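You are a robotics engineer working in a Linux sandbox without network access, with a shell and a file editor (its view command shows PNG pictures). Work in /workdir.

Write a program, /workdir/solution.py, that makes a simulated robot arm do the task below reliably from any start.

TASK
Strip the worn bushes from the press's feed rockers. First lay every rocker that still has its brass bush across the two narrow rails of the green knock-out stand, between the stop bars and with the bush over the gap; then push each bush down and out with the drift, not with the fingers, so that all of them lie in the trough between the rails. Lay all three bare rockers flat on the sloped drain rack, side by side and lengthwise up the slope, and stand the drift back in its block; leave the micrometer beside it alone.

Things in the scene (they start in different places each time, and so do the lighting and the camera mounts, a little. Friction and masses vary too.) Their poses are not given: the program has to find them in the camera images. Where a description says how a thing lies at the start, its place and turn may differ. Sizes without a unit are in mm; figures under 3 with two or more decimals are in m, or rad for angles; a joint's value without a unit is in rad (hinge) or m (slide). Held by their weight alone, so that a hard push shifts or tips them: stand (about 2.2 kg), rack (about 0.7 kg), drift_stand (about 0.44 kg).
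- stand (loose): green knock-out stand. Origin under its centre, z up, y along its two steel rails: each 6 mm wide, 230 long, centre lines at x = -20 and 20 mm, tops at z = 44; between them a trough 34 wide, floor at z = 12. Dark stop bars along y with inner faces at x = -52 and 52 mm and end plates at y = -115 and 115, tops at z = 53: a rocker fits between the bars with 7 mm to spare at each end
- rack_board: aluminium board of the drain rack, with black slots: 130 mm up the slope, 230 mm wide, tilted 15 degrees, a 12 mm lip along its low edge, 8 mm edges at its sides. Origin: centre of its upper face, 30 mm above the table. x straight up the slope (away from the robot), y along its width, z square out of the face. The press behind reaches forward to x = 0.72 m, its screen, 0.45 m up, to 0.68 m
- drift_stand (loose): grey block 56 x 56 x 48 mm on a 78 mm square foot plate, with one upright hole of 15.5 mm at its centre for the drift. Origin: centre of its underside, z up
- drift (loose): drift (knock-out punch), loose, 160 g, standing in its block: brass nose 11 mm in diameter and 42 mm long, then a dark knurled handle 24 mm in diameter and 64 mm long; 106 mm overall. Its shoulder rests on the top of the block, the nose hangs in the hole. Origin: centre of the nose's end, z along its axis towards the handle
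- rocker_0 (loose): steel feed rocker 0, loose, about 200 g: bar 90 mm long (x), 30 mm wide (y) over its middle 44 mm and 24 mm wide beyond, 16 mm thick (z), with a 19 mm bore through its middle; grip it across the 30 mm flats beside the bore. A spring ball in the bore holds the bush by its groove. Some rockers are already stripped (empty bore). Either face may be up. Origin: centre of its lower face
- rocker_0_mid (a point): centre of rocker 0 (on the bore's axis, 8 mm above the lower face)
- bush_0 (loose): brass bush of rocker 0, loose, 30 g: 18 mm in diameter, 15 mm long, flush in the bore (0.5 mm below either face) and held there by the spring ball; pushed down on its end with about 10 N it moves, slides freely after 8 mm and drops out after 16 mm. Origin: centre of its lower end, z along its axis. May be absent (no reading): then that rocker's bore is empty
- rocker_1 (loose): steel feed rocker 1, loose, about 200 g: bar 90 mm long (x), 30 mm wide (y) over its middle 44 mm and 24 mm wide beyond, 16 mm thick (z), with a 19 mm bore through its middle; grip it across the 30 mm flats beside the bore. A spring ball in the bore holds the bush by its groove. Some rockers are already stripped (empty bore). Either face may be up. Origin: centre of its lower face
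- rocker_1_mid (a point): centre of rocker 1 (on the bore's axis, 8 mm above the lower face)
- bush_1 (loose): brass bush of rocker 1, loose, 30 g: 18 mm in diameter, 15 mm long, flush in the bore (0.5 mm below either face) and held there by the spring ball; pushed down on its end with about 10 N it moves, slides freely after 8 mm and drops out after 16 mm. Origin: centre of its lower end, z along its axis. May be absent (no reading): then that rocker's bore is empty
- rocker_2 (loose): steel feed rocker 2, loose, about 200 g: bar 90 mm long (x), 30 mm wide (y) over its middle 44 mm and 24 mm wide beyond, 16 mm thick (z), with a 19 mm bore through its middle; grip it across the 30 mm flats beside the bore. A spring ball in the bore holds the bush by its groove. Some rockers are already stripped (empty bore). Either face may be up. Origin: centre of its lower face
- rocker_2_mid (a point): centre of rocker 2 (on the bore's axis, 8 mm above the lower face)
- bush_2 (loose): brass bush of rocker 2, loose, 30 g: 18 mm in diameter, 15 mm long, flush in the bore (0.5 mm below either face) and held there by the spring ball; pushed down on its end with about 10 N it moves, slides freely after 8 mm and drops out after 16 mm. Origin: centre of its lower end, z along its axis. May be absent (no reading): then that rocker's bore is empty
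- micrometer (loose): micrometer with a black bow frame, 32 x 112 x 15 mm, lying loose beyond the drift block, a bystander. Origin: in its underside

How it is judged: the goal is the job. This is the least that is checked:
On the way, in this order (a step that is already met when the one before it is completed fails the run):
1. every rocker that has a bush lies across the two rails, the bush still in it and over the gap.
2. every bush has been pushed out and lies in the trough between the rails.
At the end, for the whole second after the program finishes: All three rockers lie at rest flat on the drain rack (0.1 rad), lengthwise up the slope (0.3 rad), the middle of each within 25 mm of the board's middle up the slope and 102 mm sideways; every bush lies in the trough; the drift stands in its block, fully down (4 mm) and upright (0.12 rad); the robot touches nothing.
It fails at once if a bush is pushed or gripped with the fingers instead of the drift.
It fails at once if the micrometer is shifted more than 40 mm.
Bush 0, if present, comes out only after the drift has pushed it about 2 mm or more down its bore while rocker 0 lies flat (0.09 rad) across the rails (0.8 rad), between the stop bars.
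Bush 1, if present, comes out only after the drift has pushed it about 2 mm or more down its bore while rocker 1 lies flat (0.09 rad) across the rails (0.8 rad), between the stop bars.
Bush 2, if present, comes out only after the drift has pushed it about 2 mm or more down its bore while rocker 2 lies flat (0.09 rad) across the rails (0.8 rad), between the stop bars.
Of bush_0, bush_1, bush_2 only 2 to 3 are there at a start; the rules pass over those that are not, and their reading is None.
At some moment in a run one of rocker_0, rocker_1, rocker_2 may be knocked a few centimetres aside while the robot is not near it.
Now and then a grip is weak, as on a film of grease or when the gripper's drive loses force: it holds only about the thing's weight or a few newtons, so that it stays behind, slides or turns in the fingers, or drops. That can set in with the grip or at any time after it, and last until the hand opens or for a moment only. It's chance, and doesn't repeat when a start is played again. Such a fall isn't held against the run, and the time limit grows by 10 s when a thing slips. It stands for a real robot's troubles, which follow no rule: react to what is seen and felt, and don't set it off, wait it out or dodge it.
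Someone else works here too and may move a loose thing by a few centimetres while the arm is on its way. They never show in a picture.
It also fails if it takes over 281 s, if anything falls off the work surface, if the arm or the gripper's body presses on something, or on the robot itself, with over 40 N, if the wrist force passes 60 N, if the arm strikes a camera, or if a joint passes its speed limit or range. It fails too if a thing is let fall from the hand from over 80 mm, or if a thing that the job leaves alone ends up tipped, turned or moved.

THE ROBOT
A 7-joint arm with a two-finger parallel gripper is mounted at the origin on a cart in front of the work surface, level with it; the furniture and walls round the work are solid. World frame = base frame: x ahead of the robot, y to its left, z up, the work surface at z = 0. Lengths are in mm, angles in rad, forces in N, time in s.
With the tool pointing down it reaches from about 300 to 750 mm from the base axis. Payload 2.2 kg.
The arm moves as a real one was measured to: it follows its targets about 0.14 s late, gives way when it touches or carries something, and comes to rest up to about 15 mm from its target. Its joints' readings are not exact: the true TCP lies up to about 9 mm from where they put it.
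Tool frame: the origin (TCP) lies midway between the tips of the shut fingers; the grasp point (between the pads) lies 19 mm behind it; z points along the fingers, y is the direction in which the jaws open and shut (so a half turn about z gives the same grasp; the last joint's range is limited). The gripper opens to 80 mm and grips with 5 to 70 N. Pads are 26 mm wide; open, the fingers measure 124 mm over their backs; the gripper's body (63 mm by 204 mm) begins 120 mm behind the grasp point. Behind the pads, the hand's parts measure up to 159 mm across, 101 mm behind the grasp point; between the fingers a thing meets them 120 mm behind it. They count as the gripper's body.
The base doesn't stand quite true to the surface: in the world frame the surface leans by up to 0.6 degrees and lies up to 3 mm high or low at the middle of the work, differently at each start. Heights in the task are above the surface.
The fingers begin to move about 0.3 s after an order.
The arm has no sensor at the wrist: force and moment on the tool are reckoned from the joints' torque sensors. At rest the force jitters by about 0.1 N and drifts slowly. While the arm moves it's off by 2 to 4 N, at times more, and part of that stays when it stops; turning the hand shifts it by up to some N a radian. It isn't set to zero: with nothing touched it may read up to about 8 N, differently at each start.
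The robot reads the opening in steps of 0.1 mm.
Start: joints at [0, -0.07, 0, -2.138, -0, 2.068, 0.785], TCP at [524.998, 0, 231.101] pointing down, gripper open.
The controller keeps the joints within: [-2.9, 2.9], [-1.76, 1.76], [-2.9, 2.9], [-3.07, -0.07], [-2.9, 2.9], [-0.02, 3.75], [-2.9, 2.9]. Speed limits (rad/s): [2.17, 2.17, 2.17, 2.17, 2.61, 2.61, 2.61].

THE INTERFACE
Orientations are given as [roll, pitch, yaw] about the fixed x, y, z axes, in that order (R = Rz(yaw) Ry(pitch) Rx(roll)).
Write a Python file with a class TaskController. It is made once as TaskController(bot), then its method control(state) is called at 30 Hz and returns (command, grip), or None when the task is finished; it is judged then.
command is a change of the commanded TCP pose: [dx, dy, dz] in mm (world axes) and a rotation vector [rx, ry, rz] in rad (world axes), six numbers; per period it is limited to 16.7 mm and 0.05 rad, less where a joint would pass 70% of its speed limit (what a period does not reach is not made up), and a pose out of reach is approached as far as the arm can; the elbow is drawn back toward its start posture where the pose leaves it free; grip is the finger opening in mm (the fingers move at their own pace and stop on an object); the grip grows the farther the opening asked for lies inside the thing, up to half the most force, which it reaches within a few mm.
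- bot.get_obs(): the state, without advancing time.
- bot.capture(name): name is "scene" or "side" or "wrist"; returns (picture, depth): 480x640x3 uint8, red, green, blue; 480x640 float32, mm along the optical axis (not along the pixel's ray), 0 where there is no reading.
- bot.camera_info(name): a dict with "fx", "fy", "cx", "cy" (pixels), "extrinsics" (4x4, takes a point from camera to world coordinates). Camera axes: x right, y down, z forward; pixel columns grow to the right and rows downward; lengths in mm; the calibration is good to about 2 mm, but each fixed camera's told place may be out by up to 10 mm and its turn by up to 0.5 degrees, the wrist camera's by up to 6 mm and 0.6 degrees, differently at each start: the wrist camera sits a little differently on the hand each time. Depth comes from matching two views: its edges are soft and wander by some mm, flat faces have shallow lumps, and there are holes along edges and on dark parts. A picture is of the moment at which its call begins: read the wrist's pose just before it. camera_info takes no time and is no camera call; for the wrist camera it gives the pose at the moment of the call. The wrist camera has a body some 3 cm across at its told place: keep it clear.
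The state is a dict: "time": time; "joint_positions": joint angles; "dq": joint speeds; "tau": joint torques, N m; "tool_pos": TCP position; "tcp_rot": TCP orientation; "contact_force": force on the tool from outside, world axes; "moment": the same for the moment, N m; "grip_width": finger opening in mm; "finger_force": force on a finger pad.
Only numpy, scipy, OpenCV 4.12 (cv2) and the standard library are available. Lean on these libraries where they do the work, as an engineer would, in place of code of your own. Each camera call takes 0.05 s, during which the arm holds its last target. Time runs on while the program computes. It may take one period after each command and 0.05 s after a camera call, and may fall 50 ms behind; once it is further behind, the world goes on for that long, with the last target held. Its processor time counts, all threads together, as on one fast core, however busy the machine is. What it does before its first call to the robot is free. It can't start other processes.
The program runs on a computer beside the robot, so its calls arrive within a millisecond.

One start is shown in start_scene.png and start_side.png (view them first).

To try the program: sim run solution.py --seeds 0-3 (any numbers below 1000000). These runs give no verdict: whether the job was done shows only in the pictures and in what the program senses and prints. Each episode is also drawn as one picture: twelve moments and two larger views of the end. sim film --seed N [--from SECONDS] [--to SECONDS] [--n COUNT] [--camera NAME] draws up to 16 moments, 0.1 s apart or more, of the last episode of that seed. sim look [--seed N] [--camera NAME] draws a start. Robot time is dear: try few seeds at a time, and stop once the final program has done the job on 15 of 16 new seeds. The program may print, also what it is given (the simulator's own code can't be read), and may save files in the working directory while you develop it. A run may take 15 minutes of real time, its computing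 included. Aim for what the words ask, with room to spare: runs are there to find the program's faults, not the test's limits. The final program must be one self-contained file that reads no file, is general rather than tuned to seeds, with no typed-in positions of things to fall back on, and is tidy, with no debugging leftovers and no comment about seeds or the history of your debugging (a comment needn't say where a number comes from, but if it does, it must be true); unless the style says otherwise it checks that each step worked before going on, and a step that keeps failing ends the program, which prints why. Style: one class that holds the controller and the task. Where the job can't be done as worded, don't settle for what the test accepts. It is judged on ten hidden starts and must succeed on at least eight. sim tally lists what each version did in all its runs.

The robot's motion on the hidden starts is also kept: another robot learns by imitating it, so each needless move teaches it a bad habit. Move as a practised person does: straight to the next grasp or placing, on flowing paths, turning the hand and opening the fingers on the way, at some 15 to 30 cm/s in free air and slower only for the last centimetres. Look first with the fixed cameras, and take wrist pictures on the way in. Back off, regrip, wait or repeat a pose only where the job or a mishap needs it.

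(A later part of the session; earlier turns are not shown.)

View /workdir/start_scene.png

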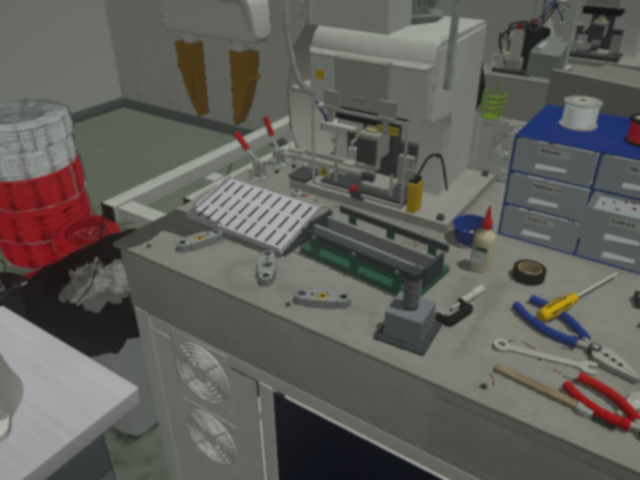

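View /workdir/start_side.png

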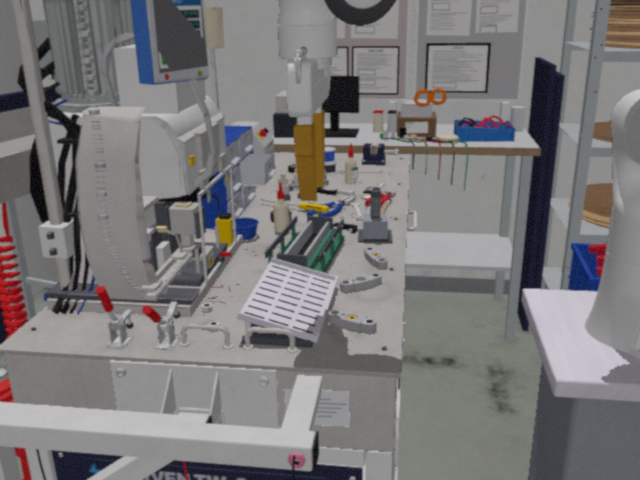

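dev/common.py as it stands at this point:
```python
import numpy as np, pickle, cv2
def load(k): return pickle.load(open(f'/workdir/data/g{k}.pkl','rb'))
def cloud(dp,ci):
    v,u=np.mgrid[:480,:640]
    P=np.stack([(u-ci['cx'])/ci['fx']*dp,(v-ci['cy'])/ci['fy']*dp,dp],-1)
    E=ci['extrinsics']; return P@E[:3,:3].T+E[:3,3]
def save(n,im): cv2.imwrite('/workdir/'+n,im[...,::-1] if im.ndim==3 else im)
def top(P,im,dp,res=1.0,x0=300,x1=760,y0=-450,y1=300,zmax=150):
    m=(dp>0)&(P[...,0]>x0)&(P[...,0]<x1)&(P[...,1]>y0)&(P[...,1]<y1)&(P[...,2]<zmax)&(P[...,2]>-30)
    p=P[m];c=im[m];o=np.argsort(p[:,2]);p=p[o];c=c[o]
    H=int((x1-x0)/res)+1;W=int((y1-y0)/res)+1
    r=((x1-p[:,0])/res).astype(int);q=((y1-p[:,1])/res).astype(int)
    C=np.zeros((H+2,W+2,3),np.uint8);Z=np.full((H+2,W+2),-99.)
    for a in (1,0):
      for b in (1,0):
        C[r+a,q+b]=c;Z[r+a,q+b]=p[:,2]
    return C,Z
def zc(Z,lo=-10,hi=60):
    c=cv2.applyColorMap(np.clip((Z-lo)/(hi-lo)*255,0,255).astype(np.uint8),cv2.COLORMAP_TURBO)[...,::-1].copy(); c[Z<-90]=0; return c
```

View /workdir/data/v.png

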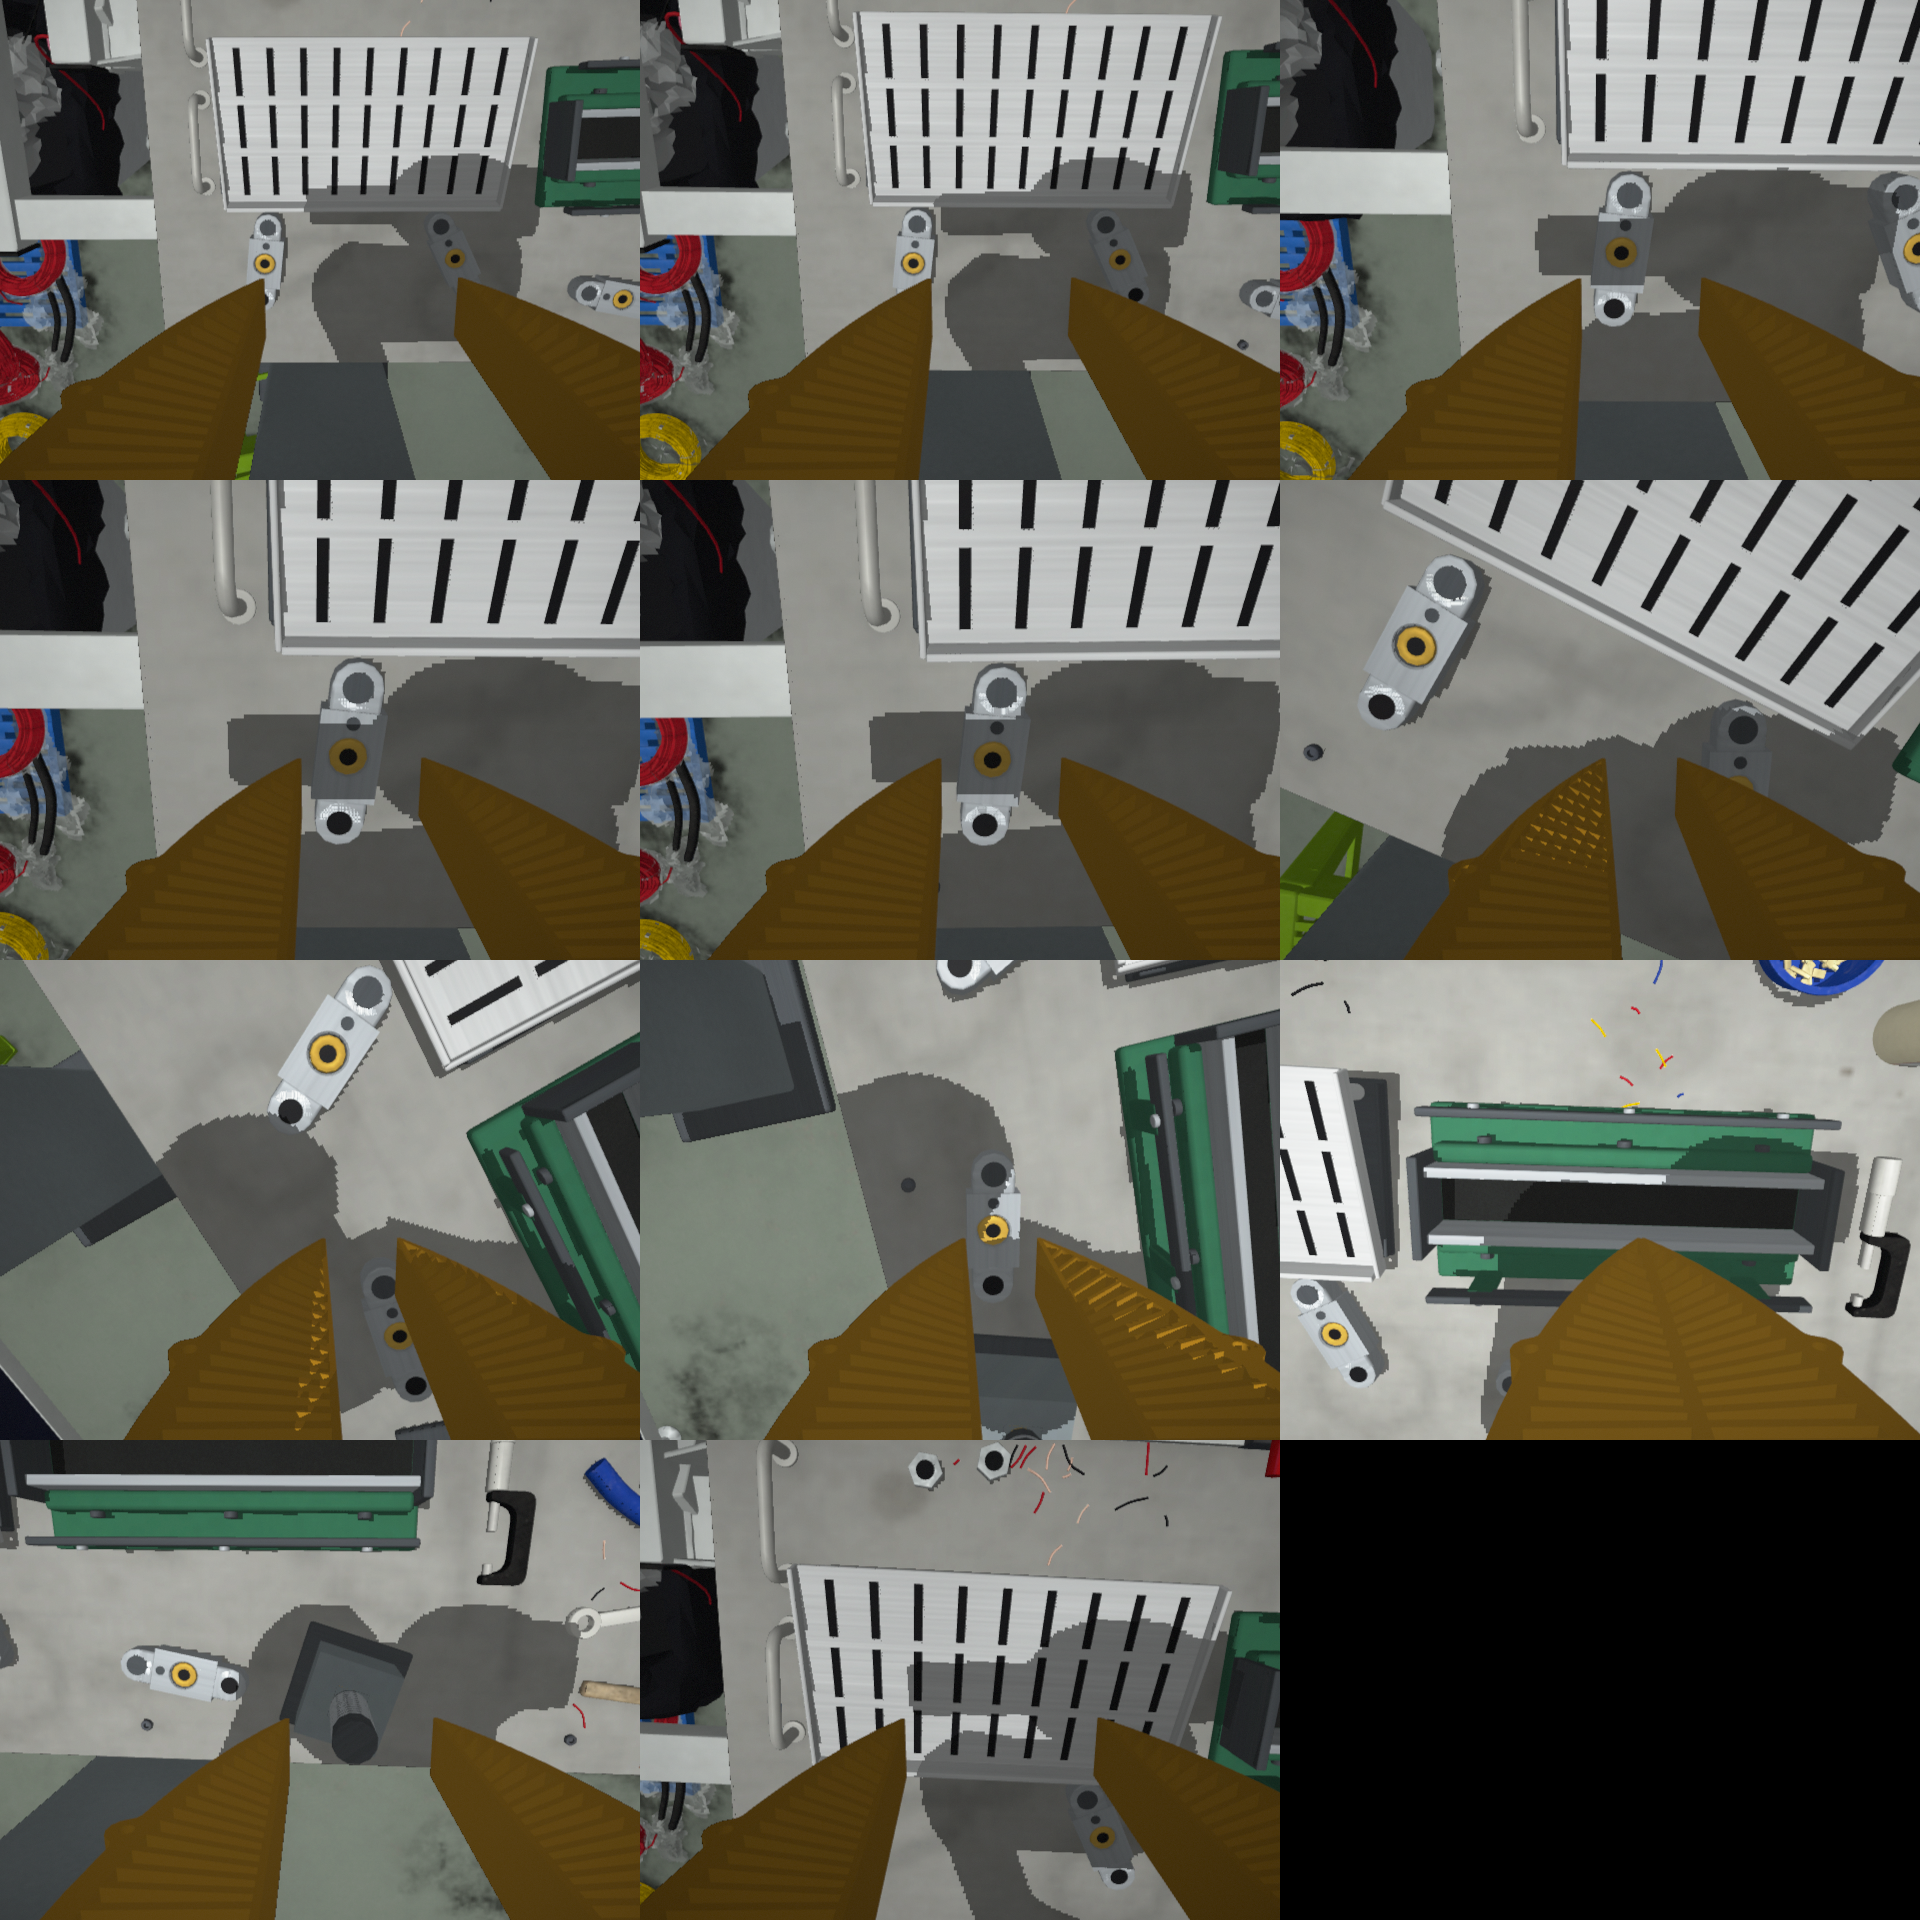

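```bash
cd /workdir/dev; cat > v4.py <<'E'
from common import *
from scipy.spatial.transform import Rotation as Ro
np.set_printoptions(precision=2,suppress=True,linewidth=200)
log,pics=pickle.load(open('../data/e1.pkl','rb'))
def hand(st):
    T=np.eye(4);T[:3,:3]=Ro.from_euler('xyz',st['tcp_rot']).as_matrix();T[:3,3]=st['tool_pos'];return T
for t,im,dp,ci,st in pics:
    X=np.linalg.inv(hand(st))@ci['extrinsics'];print(t,X[:3,3],np.degrees(Ro.from_matrix(X[:3,:3]).as_rotvec()),st['grip_width'])
print(X)
rows=[]
for k in range(12):
    d=load(k);im,dp,ci=d['wrist']
    c=im[255:365,225:505]
    rows.append(cv2.resize(c,None,fx=2,fy=2,interpolation=cv2.INTER_NEAREST))
    print(k,im[400,150],im[400,560],dp[300,255],dp[320,240],dp[400,150],dp[320,490])
save('data/v2.png',np.vstack([np.hstack(rows[i:i+3]) for i in range(0,12,3)]))
rows=[]
for i in (2,3,7,8,9,10):
    t,im,dp,ci,st=pics[i];P=cloud(dp,ci);Z=P[...,2].copy();Z[dp==0]=-99
    rows.append(zc(Z,-5,70 if i!=9 else 125))
save('data/v.png',np.vstack([np.hstack(rows[i:i+3]) for i in range(0,6,3)]))
E
python3 v4.py
```

View /workdir/data/v.png

View /workdir/data/v2.png

```text
start [  71.5   -17.16 -185.5 ] [-10.95 -10.95  89.45] 80.497
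moving [  71.5   -17.17 -185.5 ] [-10.95 -10.95  89.45] 58.176
rockA [  71.5   -17.16 -185.5 ] [-10.95 -10.95  89.45] 49.995
rockA low [  71.5   -17.16 -185.5 ] [-10.95 -10.95  89.45] 49.995
rockA low2 [  71.5   -17.16 -185.5 ] [-10.95 -10.95  89.45] 49.995
moving [  71.5   -17.17 -185.5 ] [-10.95 -10.95  89.45] 29.997
moving [  71.5   -17.17 -185.5 ] [-10.95 -10.95  89.45] 29.997
rockC [  71.5   -17.17 -185.5 ] [-10.95 -10.95  89.45] 29.997
stand [  71.5   -17.16 -185.51] [-10.95 -10.95  89.45] 0.505
drift [  71.5   -17.17 -185.5 ] [-10.95 -10.95  89.45] 59.994
rack [  71.5   -17.16 -185.5 ] [-10.95 -10.95  89.45] 79.992
[[   0.     -0.97   -0.24   71.5 ]
 [   1.      0.      0.    -17.16]
 [   0.     -0.24    0.97 -185.5 ]
 [   0.      0.      0.      1.  ]]
0 [77 56 16] [71 51 10] 168.11938 153.43689 108.15732 160.19171
1 [80 55 11] [101  71  17] 0.0 167.06012 105.235825 152.16388
2 [98 72 20] [83 60 14] 175.49977 142.99171 102.980484 152.32495
3 [100  72  16] [67 47 14] 173.18243 155.11458 108.77819 156.32661
4 [67 47  8] [59 42 12] 164.23575 134.61293 93.20648 158.35751
5 [106  75  15] [54 38  7] 175.09111 143.81366 100.148994 153.62022
6 [172 123  20] [62 45  6] 163.51514 147.90565 102.85986 156.7419
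7 [113  78  17] [69 47  8] 215.95084 152.8893 104.40208 149.22652
8 [74 51 10] [57 39  9] 232.008 151.45195 104.446686 147.2164
9 [87 62 14] [55 39 11] 162.83702 147.14372 104.14724 160.44751
10 [124  87  17] [99 69 16] 0.0 165.94354 109.68035 160.2819
11 [218 153  32] [122  85  18] 172.03992 156.77809 111.72245 156.6341
```

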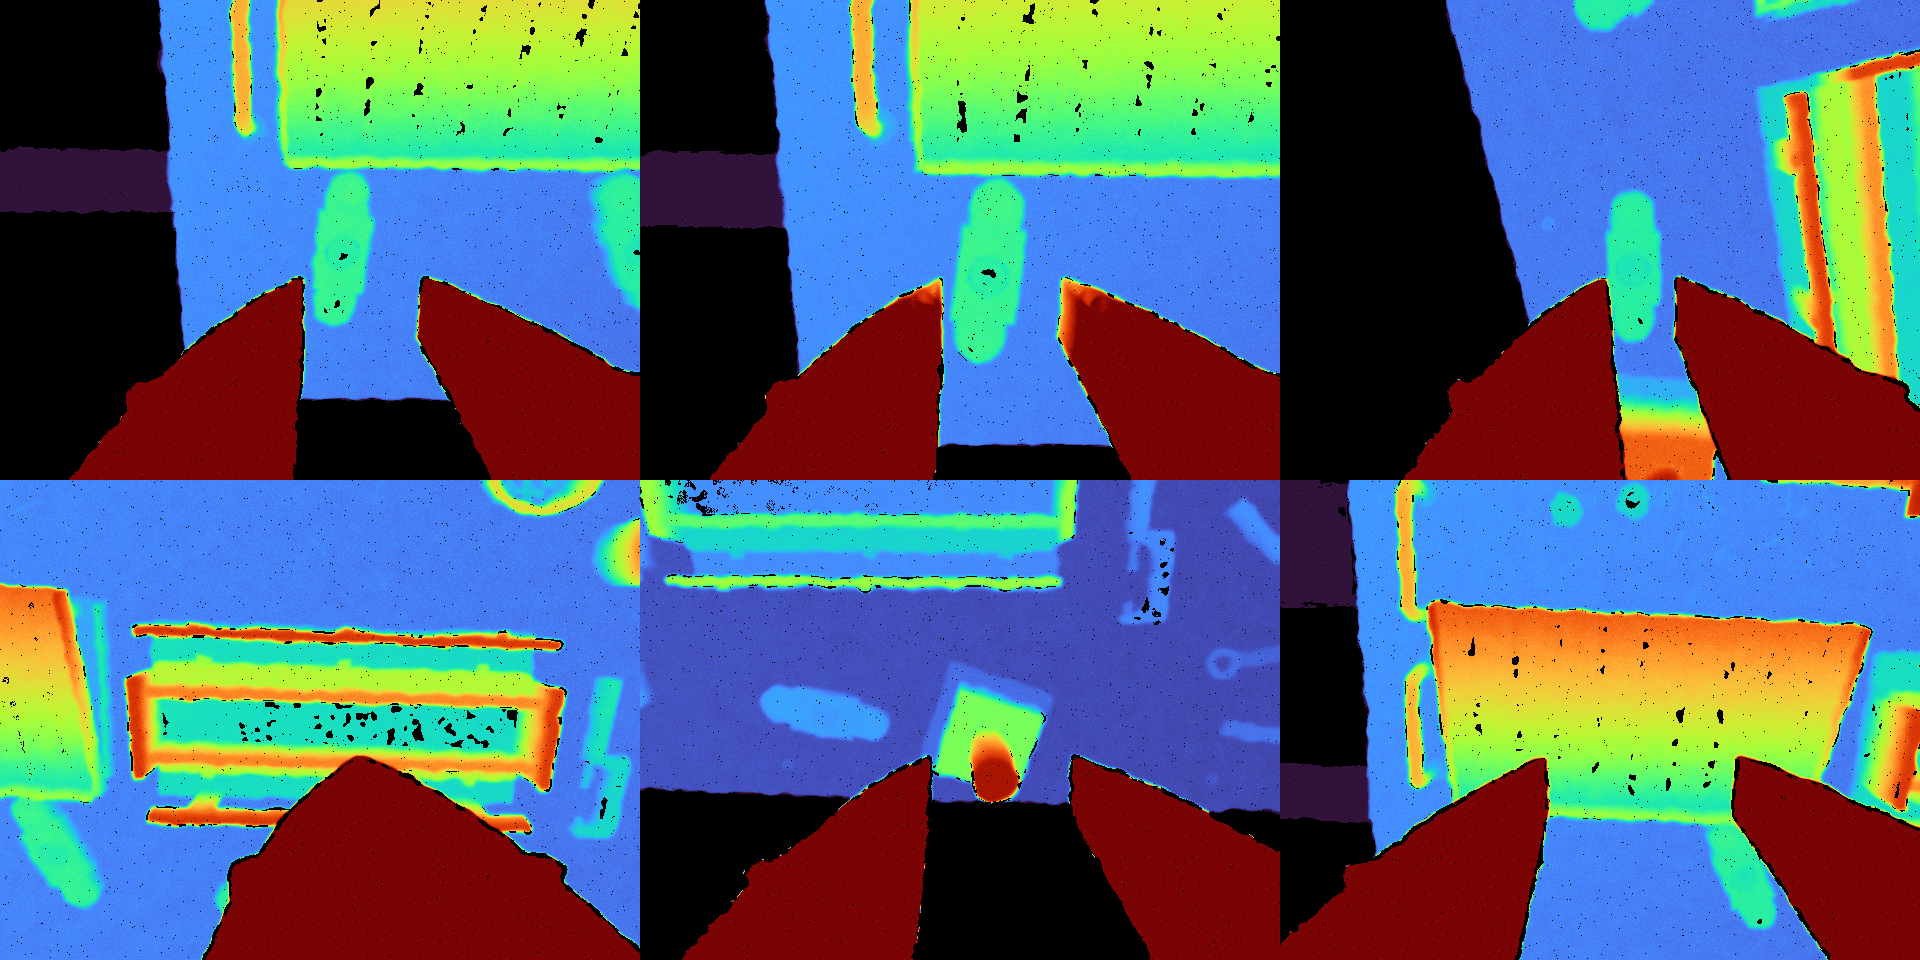

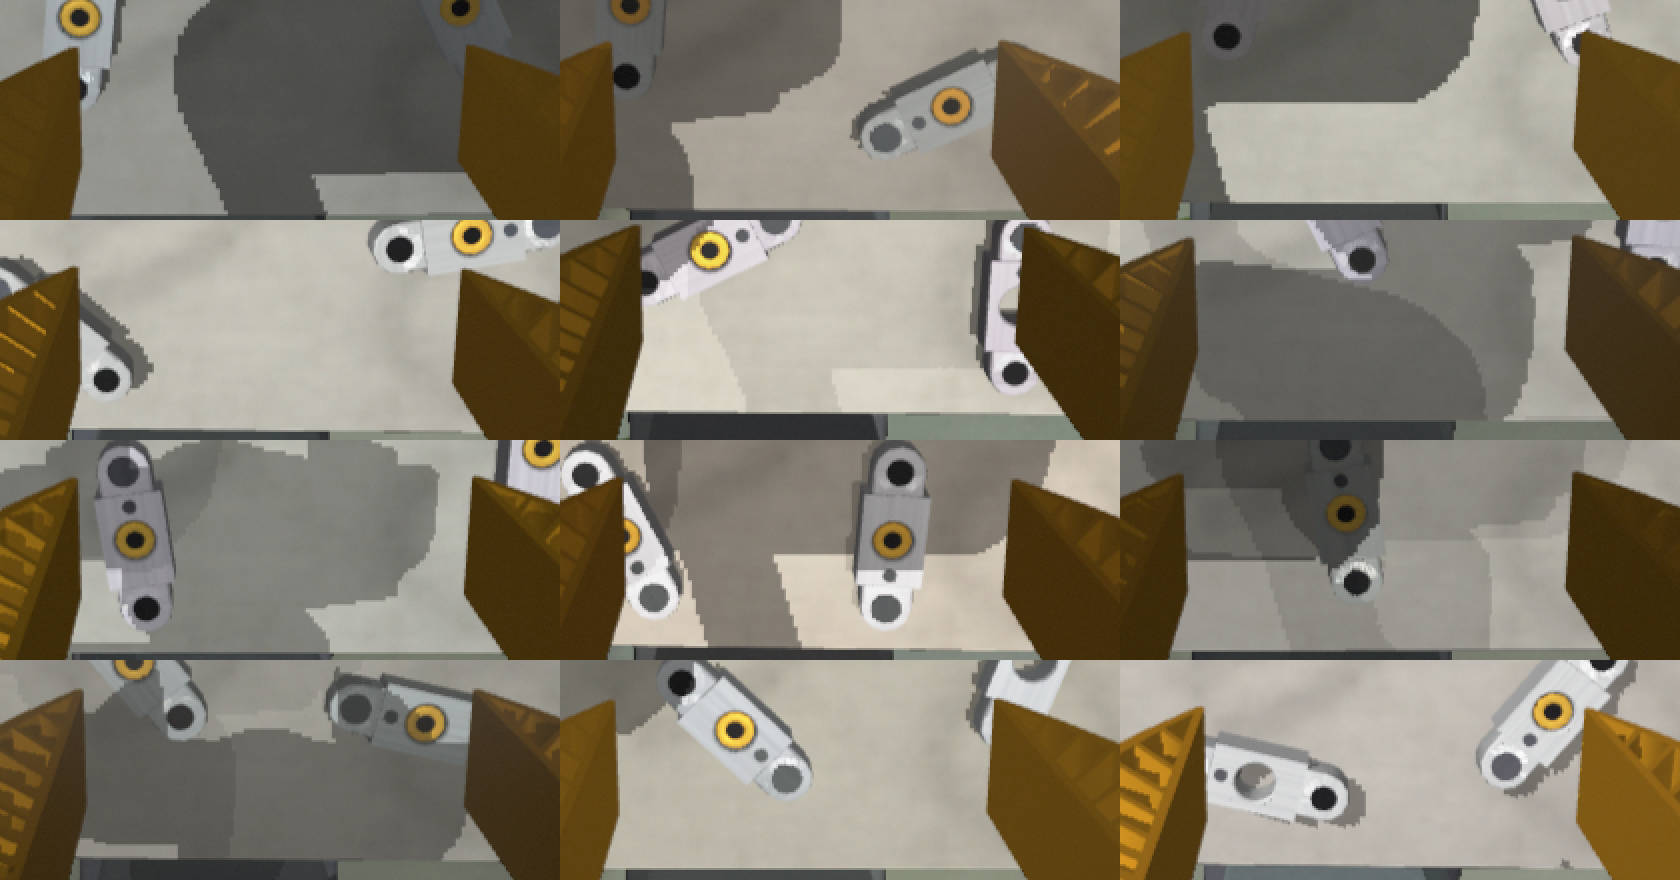

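```bash
cd /workdir/dev; cat > v5.py <<'E'
from common import *
from scipy.spatial.transform import Rotation as Ro
from scipy.optimize import least_squares
np.set_printoptions(precision=2,suppress=True,linewidth=200)
log,pics=pickle.load(open('../data/e1.pkl','rb'))
def hand(st):
    T=np.eye(4);T[:3,:3]=Ro.from_euler('xyz',st['tcp_rot']).as_matrix();T[:3,3]=st['tool_pos'];return T
def corners(im,dp):
    f=im.astype(np.float32)+1
    sat=(f[...,0]-f[...,2])/f[...,0]
    near=cv2.dilate(((dp>0)&(dp<225)).astype(np.uint8),np.ones((9,9),np.uint8))>0
    m=(sat>.45)&near
    m=cv2.morphologyEx(m.astype(np.uint8),cv2.MORPH_OPEN,np.ones((2,2),np.uint8),anchor=(0,0)) if 0 else m
    n,lab,stt,_=cv2.connectedComponentsWithStats(m.astype(np.uint8))
    big=sorted(np.argsort(-stt[1:,4])[:2]+1,key=lambda i:stt[i,0])
    out=[]
    for s,i in zip((1,-1),big):
        M=lab==i;v0=stt[i,1];rows=np.arange(v0+4,v0+100)
        u=np.array([np.flatnonzero(M[r])[-1 if s>0 else 0]+.5*s for r in rows])
        a=np.polyfit(rows[:44],u[:44],1);b=np.polyfit(rows[64:],u[64:],1)
        vb=(b[1]-a[1])/(a[0]-b[0])
        out+= [(np.polyval(a,v0-.5),v0-.5),(np.polyval(a,vb),vb)]
    return np.array(out)
def solve(im,dp,ci,st):
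    X=np.linalg.inv(hand(st))@ci['extrinsics'];c=corners(im,dp);w=st['grip_width']/2
    P=np.array([[13,-w,0],[-13,-w,0],[13,w,0],[-13,w,0]])
    def res(t):
        Q=(P-X[:3,3]-t)@X[:3,:3];return (np.c_[Q[:,0]/Q[:,2]*ci['fx']+ci['cx'],Q[:,1]/Q[:,2]*ci['fy']+ci['cy']]-c)
    r=least_squares(lambda t:res(t)[[0,2]].ravel(),np.zeros(3));return r.x,res(r.x).ravel(),c
for i in (0,1,2,5,7,9,10):
    t,im,dp,ci,st=pics[i];a,b,c=solve(im,dp,ci,st);print(t,st['grip_width'],a,b,c[2,0]-c[0,0])
A=[]
for k in range(12):
    d=load(k);a,b,c=solve(*d['wrist'],d['st']);A.append(a)
    im,dp,ci=d['wrist'];X=np.linalg.inv(hand(d['st']))@ci['extrinsics'];X[:3,3]+=a
    P=cloud(dp,dict(ci,extrinsics=X))
    m=(dp>0)&(P[...,2]>-70)&(P[...,2]<-20)&(P[...,1]>46)&(P[...,1]<50)&(P[...,0]>8)
    m2=(dp>0)&(P[...,2]>-60)&(P[...,2]<-15)&(abs(P[...,1]-40)<4)&(abs(P[...,0])<6)
    P2=cloud(dp,dict(ci,extrinsics=hand(d['st'])@X));t=(dp>0)&(P2[...,0]>390)&(P2[...,0]<510)&(abs(P2[...,1])<120)&(abs(P2[...,2])<20)
    print(k,a,b,np.median(P[m][:,0]),np.median(P[m2][:,1]),np.median(P2[t][:,2]))
print(np.mean(A,0),np.std(A,0))
E
python3 v5.py
```

```text
start 80.497 [ 3.35 -1.25  1.95] [ 0.   -0.61  0.82 27.15 -0.    0.61 -0.32  2.17] 194.15095137420735
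moving 58.176 [ 3.23 -1.13  2.3 ] [ 0.   -0.58 -0.2   4.85 -0.    0.58 -0.24  0.44] 140.5818534179001
rockA 49.995 [ 3.42 -1.3   1.75] [  0.    -0.57   0.43 -16.85  -0.     0.57  -0.18   0.76] 120.45739957716705
moving 29.997 [ 3.6  -1.48  0.55] [  0.    -0.04  -9.5  -50.24  -0.     0.04  -0.1   -0.77] 71.8237491190979
rockC 29.997 [ 3.4  -1.44  1.15] [  0.    -0.04  -6.06 -12.38  -0.     0.04   0.05   0.16] 72.05468639887243
drift 59.994 [ 3.25 -1.33  1.59] [ 0.   -0.08  0.82 -5.74 -0.    0.08 -0.37 -0.14] 144.45701198026785
rack 79.992 [ 3.16 -1.06  2.51] [ 0.   -0.61 -0.61 -0.51 -0.    0.61 -0.32  0.96] 193.524031007752
0 [ 3.35 -1.25  1.95] [ 0.   -0.61  0.56 16.83 -0.    0.61 -0.32  2.17] 12.056374131084524 40.64040183333155 5.15996891295714
1 [2.48 4.27 1.3 ] [ 0.   -0.11  0.1  -1.36 -0.    0.11 -0.58  0.66] 12.24861925225374 39.9163345225176 3.9445827156443443
2 [-0.04  0.18  2.38] [ 0.   -0.11  0.18  4.24 -0.    0.11 -0.88  0.57] 12.021905866020852 40.06263550722487 0.12162295001280654
3 [ 4.58 -1.03 -0.37] [-0.    0.39  1.56 14.47  0.   -0.39  0.1   0.9 ] 11.247169758001021 39.99067422136625 0.4618852645047866
4 [-4.11 -1.46 -2.09] [-0.    0.39  1.34 -0.57  0.   -0.39  0.18  0.89] 11.599241073448155 40.14413786406122 1.6940351274282648
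5 [-1.42  0.47 -3.01] [ 0.   -1.1  -1.11  0.07 -0.    1.1  -0.62  1.76] 11.908196256198124 40.7505618058374 2.1000166799103113
6 [ 0.4  -1.44  4.99] [ 0.   -0.11  0.04  8.19 -0.    0.11 -0.3   1.57] 11.859263570351832 40.52906458671881 3.1841281786529407
7 [1.65 1.93 1.85] [-0.    0.39 -1.03 10.15  0.   -0.39 -0.11  0.23] 11.301846341474189 39.896063271486604 1.0403348036791442
8 [0.3  1.77 1.99] [ 0.   -0.61  0.    2.86 -0.    0.61 -0.97  0.82] 12.124749575928853 39.98541534636104 4.289595443721055
9 [-2.9  -1.93 10.03] [ 0.   -0.11 -2.58 17.25 -0.    0.11  6.94  6.92] 9.321954437344608 40.50353257721447 -8.898513215832622
10 [ 3.38  4.13 -2.76] [ 0.   -0.1   0.84  7.44 -0.    0.1   0.03  0.62] 11.88444030847845 40.08651167436416 4.336500688818404
11 [ 4.73 -2.05 -1.48] [ 0.   -0.11  1.38 26.4  -0.    0.11 -0.11 -0.85] 12.008820515504965 39.56307157869452 -0.7322581115176376
[1.03 0.3  1.23] [2.73 2.16 3.53]
```

```bash
cd /workdir/dev; cat > v6.py <<'E'
from common import *
from scipy.spatial.transform import Rotation as Ro
np.set_printoptions(precision=1,suppress=True,linewidth=200)
log,pics=pickle.load(open('../data/e1.pkl','rb'))
def hand(st):
    T=np.eye(4);T[:3,:3]=Ro.from_euler('xyz',st['tcp_rot']).as_matrix();T[:3,3]=st['tool_pos'];return T
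def cal(ci,st):
    E=ci['extrinsics'].copy();E[:3,3]+=hand(st)[:3,:3]@[3.1,-1.25,1.9];return dict(ci,extrinsics=E)
def ortho(im,ci,c,yaw,z,hx,hy,s=4):
    a,b=np.mgrid[hx:-hx:-1/s,hy:-hy:-1/s]
    P=np.stack([c[0]+a*np.cos(yaw)-b*np.sin(yaw),c[1]+a*np.sin(yaw)+b*np.cos(yaw),0*a+z],-1)
    E=ci['extrinsics'];Q=(P-E[:3,3])@E[:3,:3]
    o=cv2.remap(im,(Q[...,0]/Q[...,2]*ci['fx']+ci['cx']).astype('f4'),(Q[...,1]/Q[...,2]*ci['fy']+ci['cy']).astype('f4'),cv2.INTER_CUBIC)
    for k in range(-200,200,10):
        r=int((hx-k)*s);q=int((hy-k)*s)
        if 0<=r<o.shape[0]: o[r,::4]=(255,0,0) if k else (0,0,255)
        if 0<=q<o.shape[1]: o[::4,q]=(255,0,0) if k else (0,0,255)
    return o
def plane(P,dp):
    m=(dp>0)&(abs(P[...,2]-4)<7)&(P[...,0]>390);p=P[m][::7]
    k=np.ones(len(p),bool)
    for t in (3,1.5,1,1):
        a=np.linalg.lstsq(np.c_[p[k,:2],np.ones(k.sum())],p[k,2],rcond=None)[0];r=p[:,2]-p[:,:2]@a[:2]-a[2];k=abs(r)<t
    return a,r[k].std()
for i in range(len(pics)):
    t,im,dp,ci,st=pics[i];ci=cal(ci,st);P=cloud(dp,ci);a,sd=plane(P,dp);H=P[...,2]-P[...,:2]@a[:2]-a[2]
    f=im.astype(float)+1;br=((f[...,0]-f[...,2])/f[...,0]>.45)&(abs(H-16)<4)&(dp>0)
    n,lab,stt,cen=cv2.connectedComponentsWithStats(br.astype('u1'))
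    print(t,np.degrees(a[:2]).round(2).tolist(),'z@500,-100 %.1f'%(a@[500,-100,1]),'sd %.2f'%sd,[(P[lab==j].mean(0),H[lab==j].mean().round(1)) for j in range(1,n) if stt[j,4]>150])
    if t=='stand':
        p=P[dp>0];h=H[dp>0];yaw=-0.0
        m=(abs(h-44)<2)&(abs(p[:,0]-600)<45)&(abs(p[:,1]+300)<80)&(p[:,0]>590);q=np.polyfit(p[m,1],p[m,0],1);yaw=-q[0];c=np.array([np.polyval(q,-300)-20,-300]);print(c,yaw)
        L=(p[:,:2]-c)@np.array([[np.cos(yaw),-np.sin(yaw)],[np.sin(yaw),np.cos(yaw)]])
        prof=np.zeros((400,1200,3),'u1')
        m=(abs(L[:,1])<100)&(h<70)&(h>-5)&(abs(L[:,0])<75);prof[(380-h[m]*5).astype(int).clip(0,399),(600+L[m,0]*8).astype(int)]=255
        for k in range(-70,80,10): prof[::4,600+k*8]=(255,0,0)
        for k in range(0,70,10): prof[380-k*5,::4]=(255,0,0)
        z0=a@[*c,1]
        save('data/v.png',np.vstack([prof,ortho(im,ci,c,yaw,z0+44,75,150),ortho(im,ci,c,yaw,z0+53,75,150)]))
    if t=='drift':
        m=(abs(H-112)<10)&(dp>0);hh=H[m];print(np.percentile(hh,[50,70,90]));m=(H>np.percentile(hh,80)-2)&(H<125)&(dp>0)&(abs(P[...,1]+380)<25);c=P[m].mean(0);print(c,H[m].mean())
        r=np.linalg.norm(P[...,:2]-c[:2],axis=-1);print(np.median(H[(r>17)&(r<24)&(H<60)]),np.median(H[(r>30)&(r<45)&(H<15)&(H>2)]))
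        o1=ortho(im,ci,c,0,c[2],60,60,5)
    if t=='rockA low':
        j=1+np.argmax(stt[1:,4]);c=P[lab==j].mean(0);o2=ortho(im,ci,c,-.08,c[2],60,60,5)
save('data/v2.png',np.hstack([o1,o2]))
E
python3 v6.py
```

View /workdir/data/v.png

View /workdir/data/v2.png

```text
start [0.34, 0.41] z@500,-100 4.7 sd 0.53 [(array([ 485.3, -103.6,   19.5]), np.float64(14.9)), (array([480.6,  64.1,  20. ]), np.float64(14.2)), (array([ 446.6, -258.5,   18. ]), np.float64(14.8))]
moving [0.32, 0.43] z@500,-100 4.7 sd 0.52 [(array([ 485.1, -103.4,   18.9]), np.float64(14.4)), (array([480.6,  64.5,  20.3]), np.float64(14.5))]
rockA [0.36, 0.58] z@500,-100 4.4 sd 0.50 [(array([485. , -98.4,  19.1]), np.float64(14.9)), (array([481.3,  65.5,  20.5]), np.float64(14.6))]
rockA low [0.33, 0.62] z@500,-100 4.2 sd 0.49 [(array([481.2,  65.8,  20.5]), np.float64(14.6))]
rockA low2 [0.35, 0.62] z@500,-100 4.2 sd 0.49 [(array([481.3,  65.7,  20.6]), np.float64(14.7))]
moving [0.09, 0.42] z@500,-100 5.0 sd 0.49 [(array([479.6,  64.8,  20.9]), np.float64(14.8))]
moving [-0.2, 0.05] z@500,-100 4.4 sd 0.50 [(array([ 482.3, -103.1,   18.9]), np.float64(14.4)), (array([ 442.1, -257.2,   19.5]), np.float64(15.0))]
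rockC [-0.28, -0.16] z@500,-100 3.6 sd 0.51 [(array([ 443.1, -258.6,   18.7]), np.float64(14.4))]
stand [0.08, 0.26] z@500,-100 5.6 sd 0.51 [(array([ 480.9, -105.6,   20.2]), np.float64(14.6))]
[ 592. -300.] 0.014139234024065972
drift [0.01, 0.25] z@500,-100 5.1 sd 0.51 [(array([ 441.4, -259.5,   19. ]), np.float64(14.7))]
[111.9 112.3 112.9]
[ 435.  -374.2  116. ] 112.0844551164509
48.06875281742035 6.052307639077939
rack [0.31, 0.41] z@500,-100 4.8 sd 0.51 [(array([ 484.8, -104.4,   19.2]), np.float64(14.5))]
```

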